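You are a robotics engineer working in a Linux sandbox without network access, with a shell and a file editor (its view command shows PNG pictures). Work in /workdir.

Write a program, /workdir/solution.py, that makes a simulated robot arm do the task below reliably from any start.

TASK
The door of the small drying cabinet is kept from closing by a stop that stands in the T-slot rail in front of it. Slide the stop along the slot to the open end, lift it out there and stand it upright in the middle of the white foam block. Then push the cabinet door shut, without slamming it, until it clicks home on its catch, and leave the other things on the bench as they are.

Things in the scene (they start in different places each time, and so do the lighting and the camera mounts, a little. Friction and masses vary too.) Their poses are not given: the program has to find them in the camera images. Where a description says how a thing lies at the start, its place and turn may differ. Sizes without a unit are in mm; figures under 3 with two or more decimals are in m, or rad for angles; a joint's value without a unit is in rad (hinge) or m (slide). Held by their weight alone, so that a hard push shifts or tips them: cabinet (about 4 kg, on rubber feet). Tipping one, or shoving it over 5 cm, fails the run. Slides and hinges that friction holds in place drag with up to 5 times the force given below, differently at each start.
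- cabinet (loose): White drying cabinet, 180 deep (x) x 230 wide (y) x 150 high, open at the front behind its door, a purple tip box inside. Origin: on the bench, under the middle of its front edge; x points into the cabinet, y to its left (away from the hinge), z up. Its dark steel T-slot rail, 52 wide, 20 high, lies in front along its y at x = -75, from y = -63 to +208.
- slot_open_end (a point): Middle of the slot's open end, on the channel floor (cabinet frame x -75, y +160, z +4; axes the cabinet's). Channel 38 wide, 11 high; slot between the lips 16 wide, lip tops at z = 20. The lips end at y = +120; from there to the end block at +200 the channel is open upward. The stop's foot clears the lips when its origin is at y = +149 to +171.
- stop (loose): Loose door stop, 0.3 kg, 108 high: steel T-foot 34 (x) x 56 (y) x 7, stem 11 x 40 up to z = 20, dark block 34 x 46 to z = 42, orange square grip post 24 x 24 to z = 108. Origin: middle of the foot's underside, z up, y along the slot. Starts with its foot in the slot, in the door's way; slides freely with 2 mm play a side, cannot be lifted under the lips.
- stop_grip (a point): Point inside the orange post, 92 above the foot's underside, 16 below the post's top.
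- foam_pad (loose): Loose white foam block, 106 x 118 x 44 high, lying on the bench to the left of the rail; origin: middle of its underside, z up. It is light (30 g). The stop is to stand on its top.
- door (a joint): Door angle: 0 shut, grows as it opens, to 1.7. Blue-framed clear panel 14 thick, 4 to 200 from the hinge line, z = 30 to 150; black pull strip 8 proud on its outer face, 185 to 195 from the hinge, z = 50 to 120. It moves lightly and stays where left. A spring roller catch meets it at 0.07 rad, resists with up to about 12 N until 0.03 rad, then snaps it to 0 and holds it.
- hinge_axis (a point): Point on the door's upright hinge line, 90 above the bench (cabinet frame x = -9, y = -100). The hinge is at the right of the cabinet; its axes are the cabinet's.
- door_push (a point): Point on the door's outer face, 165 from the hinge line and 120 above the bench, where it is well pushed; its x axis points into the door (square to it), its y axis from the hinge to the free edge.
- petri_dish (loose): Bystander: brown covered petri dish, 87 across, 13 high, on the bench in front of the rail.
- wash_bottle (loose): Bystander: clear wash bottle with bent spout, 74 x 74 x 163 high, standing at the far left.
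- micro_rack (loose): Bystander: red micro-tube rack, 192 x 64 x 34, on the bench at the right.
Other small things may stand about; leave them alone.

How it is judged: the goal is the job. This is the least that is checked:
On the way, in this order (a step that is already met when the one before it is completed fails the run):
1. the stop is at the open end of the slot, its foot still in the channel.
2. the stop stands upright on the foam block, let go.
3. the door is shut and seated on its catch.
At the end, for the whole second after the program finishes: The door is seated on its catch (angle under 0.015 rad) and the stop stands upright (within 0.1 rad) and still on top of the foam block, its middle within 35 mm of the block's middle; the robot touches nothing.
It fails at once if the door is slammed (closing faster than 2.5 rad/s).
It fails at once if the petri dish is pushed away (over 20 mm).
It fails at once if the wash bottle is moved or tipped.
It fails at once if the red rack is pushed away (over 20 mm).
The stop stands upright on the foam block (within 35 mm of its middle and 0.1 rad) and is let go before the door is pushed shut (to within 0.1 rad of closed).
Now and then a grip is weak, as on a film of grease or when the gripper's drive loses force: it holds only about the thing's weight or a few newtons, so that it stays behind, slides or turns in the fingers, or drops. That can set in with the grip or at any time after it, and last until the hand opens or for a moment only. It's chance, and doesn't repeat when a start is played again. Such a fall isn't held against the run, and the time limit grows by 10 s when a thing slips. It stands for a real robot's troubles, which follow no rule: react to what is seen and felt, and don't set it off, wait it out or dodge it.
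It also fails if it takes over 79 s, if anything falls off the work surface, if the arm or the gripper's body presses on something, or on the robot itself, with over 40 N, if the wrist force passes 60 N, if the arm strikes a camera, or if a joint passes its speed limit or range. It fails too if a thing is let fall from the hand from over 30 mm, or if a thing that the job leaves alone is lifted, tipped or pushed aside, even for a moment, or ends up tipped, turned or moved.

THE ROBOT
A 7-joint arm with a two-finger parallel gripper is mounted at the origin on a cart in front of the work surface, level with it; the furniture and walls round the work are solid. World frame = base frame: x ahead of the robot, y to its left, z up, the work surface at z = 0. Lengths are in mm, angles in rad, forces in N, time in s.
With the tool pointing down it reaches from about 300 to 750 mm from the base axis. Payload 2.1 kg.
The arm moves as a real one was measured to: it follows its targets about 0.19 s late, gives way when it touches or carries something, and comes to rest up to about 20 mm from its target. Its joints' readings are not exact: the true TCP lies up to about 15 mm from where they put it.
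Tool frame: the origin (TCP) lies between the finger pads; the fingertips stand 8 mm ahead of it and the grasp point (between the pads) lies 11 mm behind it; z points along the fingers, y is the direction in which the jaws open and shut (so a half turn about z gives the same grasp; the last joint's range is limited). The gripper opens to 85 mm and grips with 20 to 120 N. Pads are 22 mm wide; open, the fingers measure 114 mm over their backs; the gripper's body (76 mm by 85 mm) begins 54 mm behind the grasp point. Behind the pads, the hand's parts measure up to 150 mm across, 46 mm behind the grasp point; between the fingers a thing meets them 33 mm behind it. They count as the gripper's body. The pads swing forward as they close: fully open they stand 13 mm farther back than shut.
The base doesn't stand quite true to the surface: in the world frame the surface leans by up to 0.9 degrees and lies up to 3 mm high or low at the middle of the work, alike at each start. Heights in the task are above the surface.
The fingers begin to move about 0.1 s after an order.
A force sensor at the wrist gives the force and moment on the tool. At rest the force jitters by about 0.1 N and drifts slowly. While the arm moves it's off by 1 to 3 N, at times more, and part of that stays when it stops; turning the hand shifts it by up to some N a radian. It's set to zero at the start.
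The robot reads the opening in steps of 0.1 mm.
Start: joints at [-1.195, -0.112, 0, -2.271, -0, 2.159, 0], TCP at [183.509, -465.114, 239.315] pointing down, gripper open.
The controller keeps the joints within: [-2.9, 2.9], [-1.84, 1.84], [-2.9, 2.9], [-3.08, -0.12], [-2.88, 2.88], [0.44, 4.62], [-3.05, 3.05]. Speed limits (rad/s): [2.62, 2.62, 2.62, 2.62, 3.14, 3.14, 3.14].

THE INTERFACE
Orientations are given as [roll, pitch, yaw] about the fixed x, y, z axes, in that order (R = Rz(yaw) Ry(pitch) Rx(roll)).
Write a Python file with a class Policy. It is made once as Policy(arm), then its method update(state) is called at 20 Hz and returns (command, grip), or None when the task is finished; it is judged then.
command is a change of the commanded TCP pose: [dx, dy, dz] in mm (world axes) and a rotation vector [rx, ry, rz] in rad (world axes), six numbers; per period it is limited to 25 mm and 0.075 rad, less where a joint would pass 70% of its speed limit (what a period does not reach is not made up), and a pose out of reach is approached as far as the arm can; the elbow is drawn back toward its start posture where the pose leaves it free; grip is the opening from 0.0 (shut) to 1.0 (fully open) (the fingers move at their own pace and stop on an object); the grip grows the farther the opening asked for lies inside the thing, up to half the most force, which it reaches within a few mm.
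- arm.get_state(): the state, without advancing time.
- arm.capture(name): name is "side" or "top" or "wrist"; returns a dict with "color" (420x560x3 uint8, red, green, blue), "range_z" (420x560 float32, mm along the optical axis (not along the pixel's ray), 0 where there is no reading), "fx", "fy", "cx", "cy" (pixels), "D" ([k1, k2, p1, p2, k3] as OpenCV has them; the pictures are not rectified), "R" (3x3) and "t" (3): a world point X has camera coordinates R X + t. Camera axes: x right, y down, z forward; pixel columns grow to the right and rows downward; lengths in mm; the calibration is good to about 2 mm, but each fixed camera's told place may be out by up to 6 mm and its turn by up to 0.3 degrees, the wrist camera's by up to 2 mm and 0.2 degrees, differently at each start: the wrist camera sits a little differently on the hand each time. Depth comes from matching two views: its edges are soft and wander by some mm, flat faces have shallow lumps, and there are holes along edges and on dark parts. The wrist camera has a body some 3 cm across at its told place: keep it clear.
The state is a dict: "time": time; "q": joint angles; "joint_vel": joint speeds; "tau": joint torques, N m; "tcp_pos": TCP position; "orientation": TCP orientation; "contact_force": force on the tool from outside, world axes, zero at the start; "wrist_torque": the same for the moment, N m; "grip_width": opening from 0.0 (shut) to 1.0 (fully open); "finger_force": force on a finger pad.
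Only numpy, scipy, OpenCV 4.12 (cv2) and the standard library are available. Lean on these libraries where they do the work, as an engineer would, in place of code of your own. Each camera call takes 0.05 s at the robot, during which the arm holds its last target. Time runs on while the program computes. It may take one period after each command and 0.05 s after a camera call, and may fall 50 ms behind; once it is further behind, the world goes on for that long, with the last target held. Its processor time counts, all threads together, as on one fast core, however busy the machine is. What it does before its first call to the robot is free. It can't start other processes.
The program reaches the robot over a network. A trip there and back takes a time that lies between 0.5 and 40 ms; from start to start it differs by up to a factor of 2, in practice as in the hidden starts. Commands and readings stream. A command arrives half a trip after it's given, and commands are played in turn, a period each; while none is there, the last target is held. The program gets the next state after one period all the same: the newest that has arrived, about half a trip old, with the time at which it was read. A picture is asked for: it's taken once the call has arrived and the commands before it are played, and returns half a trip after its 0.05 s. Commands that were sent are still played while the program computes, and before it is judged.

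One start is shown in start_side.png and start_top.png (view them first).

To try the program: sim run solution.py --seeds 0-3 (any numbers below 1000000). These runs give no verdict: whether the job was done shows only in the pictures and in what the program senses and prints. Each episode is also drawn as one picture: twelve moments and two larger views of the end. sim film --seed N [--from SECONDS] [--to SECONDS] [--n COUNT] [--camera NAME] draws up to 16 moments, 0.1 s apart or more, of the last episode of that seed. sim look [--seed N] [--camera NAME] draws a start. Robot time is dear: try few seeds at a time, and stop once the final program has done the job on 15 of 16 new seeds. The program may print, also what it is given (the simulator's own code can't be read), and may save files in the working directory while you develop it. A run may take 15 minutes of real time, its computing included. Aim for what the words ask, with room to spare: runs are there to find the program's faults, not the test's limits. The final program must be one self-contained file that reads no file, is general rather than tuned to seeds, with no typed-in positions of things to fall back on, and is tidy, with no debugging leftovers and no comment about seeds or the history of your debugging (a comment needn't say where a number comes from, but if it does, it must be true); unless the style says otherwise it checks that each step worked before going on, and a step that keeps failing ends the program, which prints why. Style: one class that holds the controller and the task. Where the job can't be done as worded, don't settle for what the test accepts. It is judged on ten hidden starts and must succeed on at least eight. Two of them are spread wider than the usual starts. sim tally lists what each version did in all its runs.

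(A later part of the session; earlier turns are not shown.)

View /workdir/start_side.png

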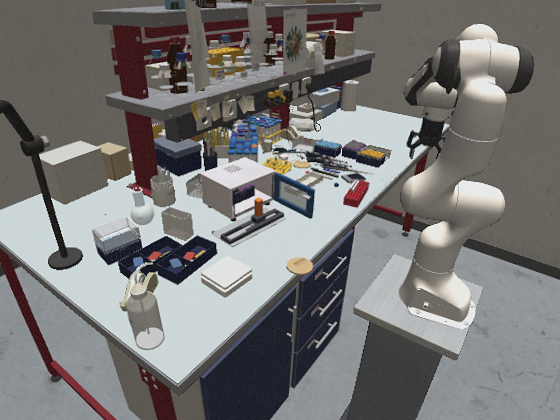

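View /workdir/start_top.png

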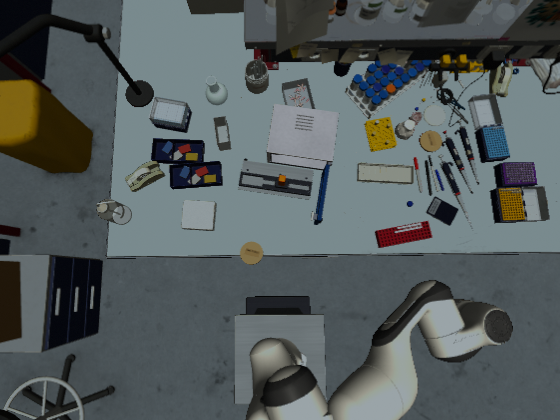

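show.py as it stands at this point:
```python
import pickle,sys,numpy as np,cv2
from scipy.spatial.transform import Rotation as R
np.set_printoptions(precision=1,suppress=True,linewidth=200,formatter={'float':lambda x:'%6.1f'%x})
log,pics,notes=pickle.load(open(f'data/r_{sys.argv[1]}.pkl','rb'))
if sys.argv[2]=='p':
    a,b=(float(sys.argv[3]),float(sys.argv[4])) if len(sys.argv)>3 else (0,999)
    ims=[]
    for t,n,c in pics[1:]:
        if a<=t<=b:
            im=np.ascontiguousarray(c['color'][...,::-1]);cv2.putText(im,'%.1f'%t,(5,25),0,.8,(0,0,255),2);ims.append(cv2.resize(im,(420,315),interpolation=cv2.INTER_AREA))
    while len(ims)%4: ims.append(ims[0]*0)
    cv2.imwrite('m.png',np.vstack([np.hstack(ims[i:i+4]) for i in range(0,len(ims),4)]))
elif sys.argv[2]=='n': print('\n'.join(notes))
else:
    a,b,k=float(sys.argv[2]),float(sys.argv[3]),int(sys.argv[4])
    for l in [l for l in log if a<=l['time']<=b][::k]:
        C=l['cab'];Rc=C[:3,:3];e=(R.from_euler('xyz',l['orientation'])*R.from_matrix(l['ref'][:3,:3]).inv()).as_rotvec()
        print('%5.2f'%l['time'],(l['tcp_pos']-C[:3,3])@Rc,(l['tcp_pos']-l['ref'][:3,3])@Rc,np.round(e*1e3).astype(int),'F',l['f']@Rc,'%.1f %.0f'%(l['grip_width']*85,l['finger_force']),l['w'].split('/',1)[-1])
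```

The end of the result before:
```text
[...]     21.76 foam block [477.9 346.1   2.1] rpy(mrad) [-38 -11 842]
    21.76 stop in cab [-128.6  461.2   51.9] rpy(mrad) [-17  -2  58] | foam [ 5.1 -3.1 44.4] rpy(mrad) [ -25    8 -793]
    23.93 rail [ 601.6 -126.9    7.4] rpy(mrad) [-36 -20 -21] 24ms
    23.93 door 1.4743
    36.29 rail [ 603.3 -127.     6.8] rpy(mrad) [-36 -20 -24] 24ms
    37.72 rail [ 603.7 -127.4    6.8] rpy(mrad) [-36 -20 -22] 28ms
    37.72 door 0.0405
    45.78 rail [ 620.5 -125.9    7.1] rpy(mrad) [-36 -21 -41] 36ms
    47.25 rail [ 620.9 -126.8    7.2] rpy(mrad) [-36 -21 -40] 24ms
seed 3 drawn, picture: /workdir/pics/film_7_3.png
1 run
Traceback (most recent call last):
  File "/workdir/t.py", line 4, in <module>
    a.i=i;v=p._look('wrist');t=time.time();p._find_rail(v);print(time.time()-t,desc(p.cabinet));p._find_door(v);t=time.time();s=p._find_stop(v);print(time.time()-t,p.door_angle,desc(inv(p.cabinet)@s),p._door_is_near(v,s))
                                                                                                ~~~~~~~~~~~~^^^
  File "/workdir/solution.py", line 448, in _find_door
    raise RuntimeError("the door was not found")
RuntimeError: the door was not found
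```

```bash
cd /workdir; python3 show.py 36918 24 31 4; python3 show.py 36918 31 35 1;python3 show.py 36918 40 44.5 2; python3 show.py 36918 p 23 50
```

View /workdir/m.png

```text
24.04 [ -55.6   19.8  228.8] [   0.2    7.8   -0.4] [-3  3 -2] F [   0.2    0.4    3.8] 85.0 0 move
24.24 [ -53.7   16.6  228.6] [   7.5   11.6    1.0] [-13  13 -77] F [   0.2    0.3    3.7] 68.3 0 move
24.44 [ -55.3    7.4  228.2] [  15.6   15.2    3.5] [ -23   31 -164] F [  -0.0    0.0    3.9] 38.6 0 move
24.64 [ -61.4   -7.6  224.7] [  22.4   17.1    3.9] [ -32   56 -233] F [   0.6   -0.2    4.3] 7.1 0 move
24.84 [ -74.0  -24.0  219.3] [  24.6   20.3    2.9] [ -36   77 -279] F [   0.3    0.1    3.3] 0.0 0 move
25.04 [ -89.8  -41.3  215.7] [  24.6   23.8    4.0] [ -36   82 -302] F [   0.3    0.7    4.2] 0.0 0 move
25.24 [-106.7  -61.4  212.2] [  23.2   24.1    5.1] [ -36   76 -303] F [   0.2    0.2    4.0] 0.0 0 move
25.44 [-122.0  -82.9  207.1] [  21.9   21.1    4.2] [ -38   59 -285] F [   0.0   -0.4    4.2] 0.0 0 move
25.64 [-139.0 -100.2  204.3] [  16.4   18.8    4.8] [ -33   48 -242] F [  -0.0   -0.8    4.0] 0.0 0 move
25.84 [-154.6 -112.9  202.5] [   8.4   16.2    5.3] [ -24   34 -177] F [  -0.1   -0.9    4.1] 0.0 0 move
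26.04 [-165.7 -122.3  199.6] [   0.2   10.5    3.3] [-12  18 -89] F [  -0.5   -0.8    2.9] 0.0 0 move
26.24 [-169.0 -128.9  197.5] [  -2.9    3.6   10.6] [ -3   7 -25] F [  -0.1   -0.1    0.5] 0.0 0 move
26.44 [-167.8 -128.5  192.7] [  -1.3    3.2   27.3] [ 4  6 -4] F [   0.7   -0.1    0.7] 0.0 0 move
26.64 [-166.7 -127.7  177.4] [   0.4    3.1   36.1] [13 11  7] F [   0.3   -0.2    1.0] 0.0 0 move
26.84 [-164.3 -130.1  152.6] [   3.0    0.1   28.0] [12 11  9] F [   0.6   -0.2    0.5] 0.0 0 move
27.04 [-164.9 -130.5  129.3] [   2.7   -1.4    7.3] [10 14 14] F [  -0.1   -0.3   -0.3] 0.0 0 shut_door
27.24 [-165.3 -130.7  120.5] [   3.3   -7.2   -1.5] [ 7 12 46] F [  -0.6    0.1   -0.1] 0.0 0 shut_door
27.44 [-163.9 -129.1  118.0] [   5.8  -16.6   -4.0] [ 4  3 98] F [  -0.4   -0.0    0.2] 0.0 0 shut_door
27.64 [-164.7 -120.1  117.2] [   5.5  -23.1   -4.8] [  0   1 136] F [  -0.2   -0.5   -0.3] 0.0 0 shut_door
27.84 [-165.7 -104.0  119.2] [   3.5  -23.0   -2.8] [ -4   1 145] F [  -0.5   -0.2    0.3] 0.0 0 shut_door
28.04 [-166.5  -88.2  121.3] [  -0.0  -23.1   -0.7] [ -9   1 142] F [  -0.1   -0.7   -0.2] -0.0 0 shut_door
28.24 [-166.3  -72.6  122.6] [  -4.1  -23.0    0.6] [-11   2 139] F [  -0.0   -1.1   -0.5] -0.0 0 shut_door
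28.44 [-163.7  -56.4  123.1] [  -7.3  -21.9    1.1] [-12   4 137] F [  -0.1   -0.7    0.6] -0.0 0 shut_door
28.64 [-158.8  -40.0  123.2] [  -9.7  -19.8    1.2] [-12   6 136] F [  -0.3   -0.3    0.1] -0.0 0 shut_door
28.84 [-152.4  -24.6  123.1] [ -12.0  -18.1    1.1] [-12   8 136] F [  -0.6   -0.5    0.8] -0.0 0 shut_door
29.04 [-144.6  -10.5  122.8] [ -14.2  -16.6    0.8] [-11   9 137] F [  -0.6   -0.4    0.8] -0.0 0 shut_door
29.24 [-135.7    2.3  123.2] [ -16.5  -15.3    1.2] [-12   9 137] F [  -0.8   -0.2    0.1] -0.0 0 shut_door
29.44 [-126.5   15.0  125.2] [ -19.6  -13.1    3.2] [ -9   7 134] F [  -0.9    0.1    0.5] -0.0 0 shut_door
29.64 [-115.9   27.0  127.0] [ -22.3  -10.2    5.0] [ -2   1 129] F [  -0.8   -0.1   -0.1] -0.0 0 shut_door
29.84 [-106.4   35.9  126.0] [ -25.5   -8.4    4.0] [ -6   4 119] F [  -1.1    0.3    0.4] -0.0 0 shut_door
30.04 [ -94.3   43.5  124.8] [ -23.2   -5.2    2.8] [-8  8 96] F [  -1.0    0.8    1.1] 0.0 0 shut_door
30.24 [ -81.4   49.1  123.3] [ -17.5   -2.5    1.3] [-7  9 73] F [  -1.1    0.5    1.1] 0.0 0 shut_door
30.44 [ -69.9   53.1  122.0] [ -11.4   -0.4    0.0] [-3  8 55] F [  -0.8    0.5    0.7] 0.0 0 shut_door
30.64 [ -61.3   54.2  120.8] [  -6.8   -0.4   -1.2] [ 0  6 39] F [  -0.1   -0.0    0.2] 0.0 0 shut_door
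30.84 [ -55.5   54.4  120.2] [  -4.0   -1.1   -1.8] [ 0  5 29] F [  -0.1    0.6    0.2] 0.0 0 shut_door
31.04 [ -52.0   54.7  120.3] [  -3.7   -1.7   -1.7] [ 0  4 26] F [  -0.1    0.4   -0.2] 0.0 0 shut_door
31.09 [ -51.3   54.9  120.4] [  -3.8   -1.7   -1.6] [ 0  4 26] F [  -0.0    0.4   -0.4] 0.0 0 shut_door
31.14 [ -50.7   55.0  120.4] [  -3.9   -1.7   -1.6] [ 0  4 26] F [  -0.1    0.3   -0.5] 0.0 0 shut_door
31.19 [ -50.1   55.2  120.5] [  -4.1   -1.8   -1.5] [-1  4 26] F [  -0.3    0.4   -0.4] 0.0 0 shut_door
31.24 [ -49.4   55.3  120.6] [  -4.2   -1.8   -1.4] [-1  4 26] F [  -0.3    0.5   -0.5] 0.0 0 shut_door
31.29 [ -48.7   55.4  120.8] [  -4.3   -1.9   -1.2] [-1  4 26] F [  -0.2    0.4   -0.6] 0.0 0 shut_door
31.34 [ -48.1   55.6  120.9] [  -4.5   -1.9   -1.1] [-2  3 26] F [  -0.0    0.3   -0.7] 0.0 0 shut_door
31.39 [ -47.3   55.7  121.2] [  -4.5   -1.9   -0.8] [-2  3 26] F [  -0.1    0.3   -0.7] 0.0 0 shut_door
31.44 [ -46.6   55.8  121.4] [  -4.6   -2.0   -0.6] [-2  3 26] F [  -0.1    0.1   -0.7] 0.0 0 shut_door
31.49 [ -45.9   56.1  121.6] [  -4.6   -1.9   -0.4] [-2  2 26] F [  -0.0    0.2   -0.7] 0.0 0 shut_door
31.54 [ -45.1   56.2  121.7] [  -4.7   -1.9   -0.3] [-2  2 26] F [  -0.2    0.2   -0.7] 0.0 0 shut_door
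31.59 [ -44.3   56.4  122.0] [  -4.6   -1.9   -0.0] [-3  2 26] F [  -0.0    0.1   -0.6] 0.0 0 shut_door
31.64 [ -43.5   56.7  122.1] [  -4.6   -1.8    0.1] [-3  1 26] F [   0.0   -0.1   -0.6] 0.0 0 shut_door
31.69 [ -42.7   56.8  122.2] [  -4.6   -1.8    0.2] [-3  1 26] F [  -0.1   -0.0   -0.5] 0.0 0 shut_door
31.74 [ -41.9   57.1  122.3] [  -4.6   -1.7    0.3] [-3  1 26] F [  -0.0   -0.1   -0.5] 0.0 0 shut_door
31.79 [ -41.0   57.3  122.3] [  -4.5   -1.6    0.3] [-3  1 26] F [  -0.1   -0.2   -0.7] 0.0 0 shut_door
31.84 [ -40.2   57.5  122.4] [  -4.5   -1.6    0.4] [-3  0 26] F [  -0.2   -0.2   -0.9] 0.0 0 shut_door
31.89 [ -39.3   57.6  122.4] [  -4.4   -1.5    0.4] [-3  0 26] F [   0.0   -0.2   -1.0] -0.0 0 shut_door
31.94 [ -38.7   57.8  122.3] [  -4.6   -1.5    0.3] [-3  0 26] F [  -1.5   -0.4    0.2] -0.0 2 shut_door
31.99 [ -38.6   57.8  122.2] [  -5.3   -1.6    0.2] [-3  1 26] F [  -3.6   -0.3    1.9] -0.0 2 shut_door
32.04 [ -38.6   57.9  122.2] [  -6.0   -1.6    0.2] [-3  1 26] F [  -4.3   -0.3    2.4] -0.0 2 shut_door
32.09 [ -38.5   58.0  122.2] [  -6.8   -1.6    0.2] [-3  1 26] F [  -4.6   -0.5    2.3] -0.0 3 shut_door
32.14 [ -38.5   58.1  122.2] [  -7.6   -1.7    0.2] [-3  1 26] F [  -4.8   -0.6    2.3] -0.0 3 shut_door
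32.19 [ -38.5   58.2  122.2] [  -8.4   -1.7    0.2] [-3  1 26] F [  -5.1   -0.5    2.5] -0.0 3 shut_door
32.24 [ -38.5   58.3  122.3] [  -9.2   -1.7    0.3] [-3  1 26] F [  -5.3   -0.5    2.3] -0.0 3 shut_door
32.29 [ -38.4   58.3  122.3] [  -9.9   -1.7    0.3] [-3  2 26] F [  -5.6   -0.5    2.1] -0.0 3 shut_door
32.34 [ -38.4   58.4  122.3] [ -10.6   -1.7    0.3] [-3  2 26] F [  -6.1   -0.6    2.1] -0.0 3 shut_door
32.39 [ -38.4   58.5  122.3] [ -11.4   -1.8    0.3] [-2  2 26] F [  -6.6   -0.8    2.1] -0.0 4 shut_door
32.44 [ -38.3   58.6  122.3] [ -12.2   -1.8    0.3] [-2  2 27] F [  -7.4   -0.8    2.6] -0.0 4 shut_door
32.49 [ -38.2   58.7  122.4] [ -12.9   -1.7    0.4] [-2  2 27] F [  -7.8   -0.9    2.9] -0.0 4 shut_door
32.54 [ -38.2   58.7  122.3] [ -13.7   -1.8    0.3] [-2  3 26] F [  -8.2   -1.0    2.9] -0.0 4 shut_door
32.59 [ -38.2   58.8  122.4] [ -14.5   -1.7    0.4] [-2  4 27] F [  -8.6   -1.1    2.9] -0.0 5 shut_door
32.64 [ -38.1   58.9  122.4] [ -15.2   -1.8    0.4] [-2  5 27] F [  -8.7   -1.0    2.9] -0.0 5 shut_door
32.69 [ -38.0   58.9  122.4] [ -15.9   -1.8    0.4] [-1  6 27] F [  -9.1   -0.9    3.4] -0.0 5 shut_door
32.74 [ -37.9   59.0  122.5] [ -16.6   -1.8    0.5] [-1  8 27] F [ -10.0   -1.0    3.7] -0.0 5 shut_door
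32.79 [ -37.9   59.0  122.5] [ -17.4   -1.8    0.5] [-1 10 26] F [ -10.6   -0.9    3.7] -0.0 6 shut_door
32.84 [ -37.8   59.1  122.5] [ -18.1   -1.8    0.5] [-1 12 26] F [ -11.2   -0.8    3.9] -0.0 6 shut_door
32.89 [ -37.8   59.2  122.5] [ -18.9   -1.8    0.5] [ 0 14 26] F [ -11.8   -0.9    3.9] -0.0 6 shut_door
32.94 [ -37.8   59.2  122.5] [ -19.7   -1.8    0.5] [ 0 15 26] F [ -12.2   -1.1    3.9] -0.0 7 shut_door
32.99 [ -37.7   59.3  122.6] [ -20.4   -1.8    0.6] [ 0 17 26] F [ -12.9   -1.2    4.1] -0.0 7 shut_door
33.04 [ -37.6   59.3  122.6] [ -21.2   -1.7    0.6] [ 0 18 26] F [ -13.6   -1.0    4.3] -0.0 7 shut_door
33.09 [ -37.6   59.4  122.7] [ -21.9   -1.7    0.7] [ 0 19 26] F [ -14.2   -0.9    4.6] -0.0 8 shut_door
33.14 [ -37.5   59.5  122.7] [ -22.7   -1.7    0.7] [ 0 21 26] F [ -15.0   -0.9    4.9] -0.0 8 shut_door
33.19 [ -37.5   59.5  122.7] [ -23.4   -1.6    0.7] [ 0 21 26] F [ -15.8   -1.0    4.8] -0.0 8 shut_door
33.24 [ -37.5   59.6  122.7] [ -24.2   -1.6    0.7] [ 0 22 26] F [ -16.3   -0.9    4.8] -0.0 9 shut_door
33.29 [ -37.4   59.7  122.8] [ -24.9   -1.5    0.8] [ 0 23 26] F [ -16.8   -0.8    5.1] -0.0 9 shut_door
33.34 [ -37.4   59.7  122.8] [ -24.5   -1.4    0.8] [ 0 23 18] F [ -17.4   -1.0    5.2] -0.0 9 move
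33.39 [ -37.3   59.8  122.8] [ -23.2   -1.1    0.8] [ 0 23  5] F [ -18.1   -1.0    5.3] -0.0 10 move
33.44 [ -37.2   59.9  122.8] [ -21.2   -0.7    0.8] [  0  22 -12] F [ -17.6   -1.0    4.3] -0.0 9 move
33.49 [ -36.6   60.0  122.9] [ -18.1   -0.1    0.9] [  0  21 -31] F [ -16.3   -1.2    3.0] -0.0 8 move
33.54 [ -35.8   60.1  122.8] [ -14.3    0.5    0.8] [  0  19 -51] F [ -15.6   -1.0    3.0] -0.0 8 move
33.59 [ -35.1   60.0  122.8] [ -10.2    1.0    0.8] [  0  18 -72] F [ -15.0   -0.4    3.1] -0.0 8 move
33.64 [ -34.9   60.0  122.8] [  -6.3    1.6    0.8] [ -1  17 -93] F [ -14.7    0.0    3.0] -0.0 8 move
33.69 [ -34.8   60.0  122.8] [  -2.4    2.3    0.8] [  -3   17 -108] F [ -14.7   -0.2    2.9] -0.0 8 move
33.74 [ -34.8   59.8  122.8] [   1.6    2.8    0.8] [  -4   16 -121] F [ -14.7   -0.7    2.7] -0.0 8 move
33.79 [ -34.8   59.6  122.8] [   5.6    3.3    0.8] [  -3   16 -130] F [ -14.6   -1.0    2.9] -0.0 8 move
33.84 [ -34.8   59.3  122.6] [   9.5    3.6    0.6] [   0   13 -135] F [ -14.8   -0.8    4.2] -0.0 8 move
33.89 [ -34.9   58.9  122.5] [  13.1    3.9    0.5] [   4    9 -137] F [ -14.2   -0.7    4.6] -0.0 7 move
33.94 [ -35.1   58.5  122.5] [  16.3    4.1    0.5] [   9    4 -135] F [ -11.7   -0.8    2.7] -0.0 5 move
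33.99 [ -35.3   58.2  122.4] [  19.1    4.3    0.4] [  15   -3 -129] F [  -8.7   -0.7    1.1] -0.0 4 move
34.04 [ -35.5   57.8  122.4] [  21.3    4.3    0.4] [  19  -10 -121] F [  -5.9   -0.9   -0.2] -0.0 3 move
34.09 [ -35.8   57.4  122.4] [  23.0    4.3    0.4] [  23  -18 -109] F [  -3.2   -0.7   -1.7] -0.0 1 move
34.14 [ -36.0   57.0  122.5] [  24.0    4.1    0.5] [ 26 -25 -94] F [  -1.3   -0.2   -2.1] -0.0 1 move
34.19 [ -36.3   56.6  123.1] [  24.1    3.8    1.1] [ 27 -32 -75] F [  -0.4   -0.2   -1.6] -0.0 0 move
34.24 [ -36.8   56.0  124.1] [  23.6    3.2    0.8] [ 27 -37 -56] F [   0.0   -0.0   -1.1] -0.0 0 withdraw/move
34.29 [ -37.3   55.3  125.5] [  23.0    2.7   -1.2] [ 25 -42 -40] F [   0.5   -0.0   -0.8] 0.0 0 withdraw/move
34.34 [ -38.0   54.5  127.0] [  22.2    2.1   -5.0] [ 22 -45 -27] F [   0.8   -0.1   -0.5] 0.0 0 withdraw/move
34.39 [ -38.8   53.7  128.4] [  21.2    1.5  -10.6] [ 18 -47 -18] F [   0.5   -0.3   -0.4] 3.6 0 withdraw/move
34.44 [ -39.7   53.3  129.9] [  20.1    1.4  -17.3] [ 16 -49 -14] F [   0.2   -0.4   -0.2] 10.7 0 withdraw/move
34.49 [ -40.6   53.2  131.8] [  19.1    1.6  -24.6] [ 14 -51 -13] F [   0.3   -0.2   -0.5] 18.3 0 withdraw/move
34.54 [ -41.6   53.5  134.3] [  17.9    2.3  -31.9] [ 12 -51  -8] F [   0.6   -0.1   -0.8] 25.7 0 withdraw/move
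34.59 [ -42.9   54.2  137.7] [  16.3    3.3  -38.7] [  9 -49   0] F [   0.5   -0.0   -1.0] 33.1 0 withdraw/move
34.64 [ -44.2   54.9  142.4] [  14.8    4.4  -44.2] [  7 -45   7] F [   0.5    0.3   -1.2] 40.5 0 withdraw/move
34.69 [ -45.5   55.2  148.6] [  13.3    5.1  -47.8] [  6 -41  13] F [   0.7    0.2   -1.2] 47.9 0 withdraw/move
34.74 [ -47.1   55.3  156.1] [  11.6    5.5  -49.4] [  4 -37  16] F [   0.7   -0.0   -1.3] 55.4 0 withdraw/move
34.79 [ -48.8   55.2  164.9] [   9.7    5.7  -48.9] [  3 -34  19] F [   0.5    0.1   -1.3] 62.6 0 withdraw/move
34.84 [ -50.4   54.8  174.6] [   8.0    5.6  -46.2] [  2 -31  20] F [   0.3    0.3   -0.8] 69.6 0 withdraw/move
34.89 [ -51.6   54.4  185.0] [   6.7    5.3  -41.1] [  2 -30  20] F [   0.9    0.5    0.0] 76.4 0 withdraw/move
34.94 [ -52.6   53.9  195.6] [   5.6    5.0  -33.9] [  1 -29  20] F [   1.2    0.4    0.6] 82.8 0 withdraw/move
34.99 [ -53.6   53.3  205.9] [   4.6    4.5  -24.8] [  1 -29  20] F [   1.0    0.2    0.4] 84.9 0 withdraw/move
40.03 [ -49.1   56.2  123.8] [  -2.2   -0.6    1.8] [ 0 -5 34] F [   0.3   -0.0    0.8] 0.0 0 shut_door
40.13 [ -47.6   56.4  122.9] [  -2.2   -0.7    0.9] [-1 -3 31] F [   0.3   -0.1    0.2] 0.0 0 shut_door
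40.23 [ -46.3   56.5  122.0] [  -2.5   -0.9    0.0] [-2 -1 28] F [   0.0    0.2    0.3] 0.0 0 shut_door
40.33 [ -45.1   56.7  121.4] [  -2.9   -1.0   -0.6] [-2  1 26] F [   0.2    0.1    0.4] 0.0 0 shut_door
40.43 [ -44.0   57.0  121.2] [  -3.4   -1.1   -0.8] [-2  1 25] F [   0.1    0.1    0.3] 0.0 0 shut_door
40.53 [ -42.7   57.2  121.2] [  -3.7   -1.2   -0.8] [-2  1 25] F [   0.1   -0.0    0.4] 0.0 0 shut_door
40.63 [ -41.4   57.6  121.4] [  -3.9   -1.1   -0.6] [-2  1 25] F [  -0.1   -0.1    0.4] 0.0 0 shut_door
40.73 [ -39.9   57.9  121.7] [  -4.1   -1.1   -0.3] [-2  0 25] F [   0.0   -0.0    0.6] 0.0 0 shut_door
40.83 [ -38.6   58.2  121.9] [  -4.3   -1.0   -0.1] [-2  0 26] F [  -0.9    0.1    1.1] 0.0 1 shut_door
40.93 [ -38.3   58.4  121.8] [  -5.7   -1.1   -0.2] [-2  0 26] F [  -3.1    0.2    2.8] -0.0 2 shut_door
41.03 [ -38.3   58.6  121.8] [  -7.3   -1.2   -0.2] [-2  1 27] F [  -3.6   -0.1    2.7] -0.0 2 shut_door
41.13 [ -38.2   58.7  121.9] [  -8.7   -1.2   -0.1] [-2  1 27] F [  -4.2   -0.1    2.3] -0.0 2 shut_door
41.23 [ -38.1   58.9  121.9] [ -10.3   -1.2   -0.1] [-1  2 27] F [  -4.9   -0.2    2.6] -0.0 3 shut_door
41.33 [ -38.1   59.0  121.9] [ -11.8   -1.3   -0.1] [-1  4 27] F [  -5.6   -0.5    2.8] -0.0 3 shut_door
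41.43 [ -38.0   59.1  122.0] [ -13.3   -1.3   -0.0] [-1  7 27] F [  -6.8   -0.6    2.7] -0.0 4 shut_door
41.53 [ -37.8   59.2  122.0] [ -14.8   -1.4    0.0] [ 0 11 27] F [  -7.9   -0.4    3.0] -0.0 4 shut_door
41.63 [ -37.6   59.4  122.0] [ -16.2   -1.4    0.0] [ 0 14 27] F [  -9.2   -0.4    3.8] -0.0 5 shut_door
41.73 [ -37.6   59.5  122.1] [ -17.7   -1.4    0.1] [ 1 17 27] F [ -10.6   -0.7    3.7] -0.0 6 shut_door
41.83 [ -37.4   59.6  122.2] [ -19.2   -1.3    0.2] [ 1 20 26] F [ -11.7   -0.8    4.1] -0.0 6 shut_door
41.93 [ -37.3   59.8  122.3] [ -20.7   -1.3    0.3] [ 1 21 26] F [ -12.9   -0.8    4.7] -0.0 7 shut_door
42.03 [ -37.3   59.9  122.3] [ -22.2   -1.2    0.3] [ 0 22 26] F [ -14.1   -0.5    4.7] -0.0 7 shut_door
42.13 [ -37.1   60.1  122.4] [ -23.7   -1.1    0.4] [ 0 23 26] F [ -15.2   -0.6    4.8] -0.0 8 shut_door
42.23 [ -37.1   60.2  122.4] [ -25.3   -1.0    0.4] [ 0 23 26] F [ -16.7   -0.5    4.8] -0.0 9 shut_door
42.33 [ -36.9   60.4  122.4] [ -26.8   -0.9    0.4] [ 0 24 25] F [ -18.1   -0.3    5.0] -0.0 9 shut_door
42.43 [ -36.2   60.6  122.5] [ -27.7   -0.7    0.5] [ 0 23 25] F [ -16.7   -0.2    3.2] -0.0 8 shut_door
42.53 [ -33.8   60.9  122.5] [ -26.8   -0.3    0.5] [-1 21 25] F [ -15.8   -0.3    2.9] -0.0 8 shut_door
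42.63 [ -30.5   61.3  122.5] [ -25.1    0.1    0.5] [-1 19 25] F [ -15.6    0.2    2.4] -0.0 8 shut_door
42.73 [ -26.8   61.8  122.4] [ -21.9    0.7    0.4] [-2 16 18] F [ -15.2    0.1    2.0] -0.0 8 move
42.83 [ -23.2   62.2  122.4] [ -15.3    1.5    0.4] [ -2  12 -10] F [ -14.8    0.2    1.5] -0.0 8 move
42.93 [ -20.3   62.4  122.3] [  -7.0    2.5    0.3] [ -2   8 -48] F [ -14.2    0.8    1.6] -0.0 7 move
43.03 [ -19.3   62.4  122.4] [   1.0    3.6    0.4] [ -2   5 -90] F [ -14.6    1.0    1.7] -0.0 8 move
43.13 [ -19.3   62.2  122.2] [   9.0    4.6    0.2] [  -5    4 -119] F [ -14.9    0.4    2.3] -0.0 8 move
43.23 [ -19.4   61.7  122.0] [  17.2    5.3    0.0] [   0   -2 -137] F [ -13.8    0.5    4.6] -0.0 7 move
43.33 [ -19.9   61.0  121.9] [  24.8    5.8   -0.1] [  10  -14 -142] F [  -7.9    0.6    0.5] -0.0 3 move
43.43 [ -20.4   60.1  122.2] [  31.3    5.9    0.2] [  21  -29 -136] F [  -3.1    0.5   -1.8] 0.0 1 move
43.53 [ -21.1   58.1  124.4] [  35.9    4.7    2.4] [  28  -45 -119] F [  -0.1    0.7   -0.6] 0.0 0 move
43.63 [ -24.1   55.2  128.0] [  35.9    2.3    6.0] [ 30 -55 -92] F [   1.3   -0.3    0.6] 0.0 0 move
43.73 [ -29.3   52.2  130.8] [  31.0   -0.6    7.6] [ 26 -60 -56] F [   0.3   -0.5    0.6] 0.0 0 withdraw/move
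43.83 [ -35.7   50.3  131.7] [  24.5   -2.2   -0.3] [ 18 -60 -28] F [   0.0   -0.6    0.4] 0.0 0 withdraw/move
43.93 [ -42.1   50.5  131.5] [  17.8   -1.5  -15.8] [ 14 -54 -17] F [  -0.0   -0.1    0.0] 10.7 0 withdraw/move
44.03 [ -47.7   52.4  133.0] [  11.8    1.1  -33.5] [ 12 -42  -6] F [  -0.1   -0.4   -0.3] 25.7 0 withdraw/move
44.13 [ -51.4   54.7  140.2] [   7.7    4.2  -46.6] [  9 -29  10] F [   0.2    0.0   -0.8] 40.5 0 withdraw/move
44.23 [ -54.6   55.8  153.8] [   4.1    6.0  -52.2] [  7 -19  18] F [   0.2    0.1   -0.7] 55.4 0 withdraw/move
44.33 [ -56.9   55.6  172.7] [   1.6    6.4  -48.5] [  5 -15  21] F [   0.4    0.2   -0.3] 69.6 0 withdraw/move
44.43 [ -58.1   54.5  194.3] [   0.2    5.6  -35.8] [  4 -14  21] F [   1.2    0.1    0.7] 82.8 0 withdraw/move
```

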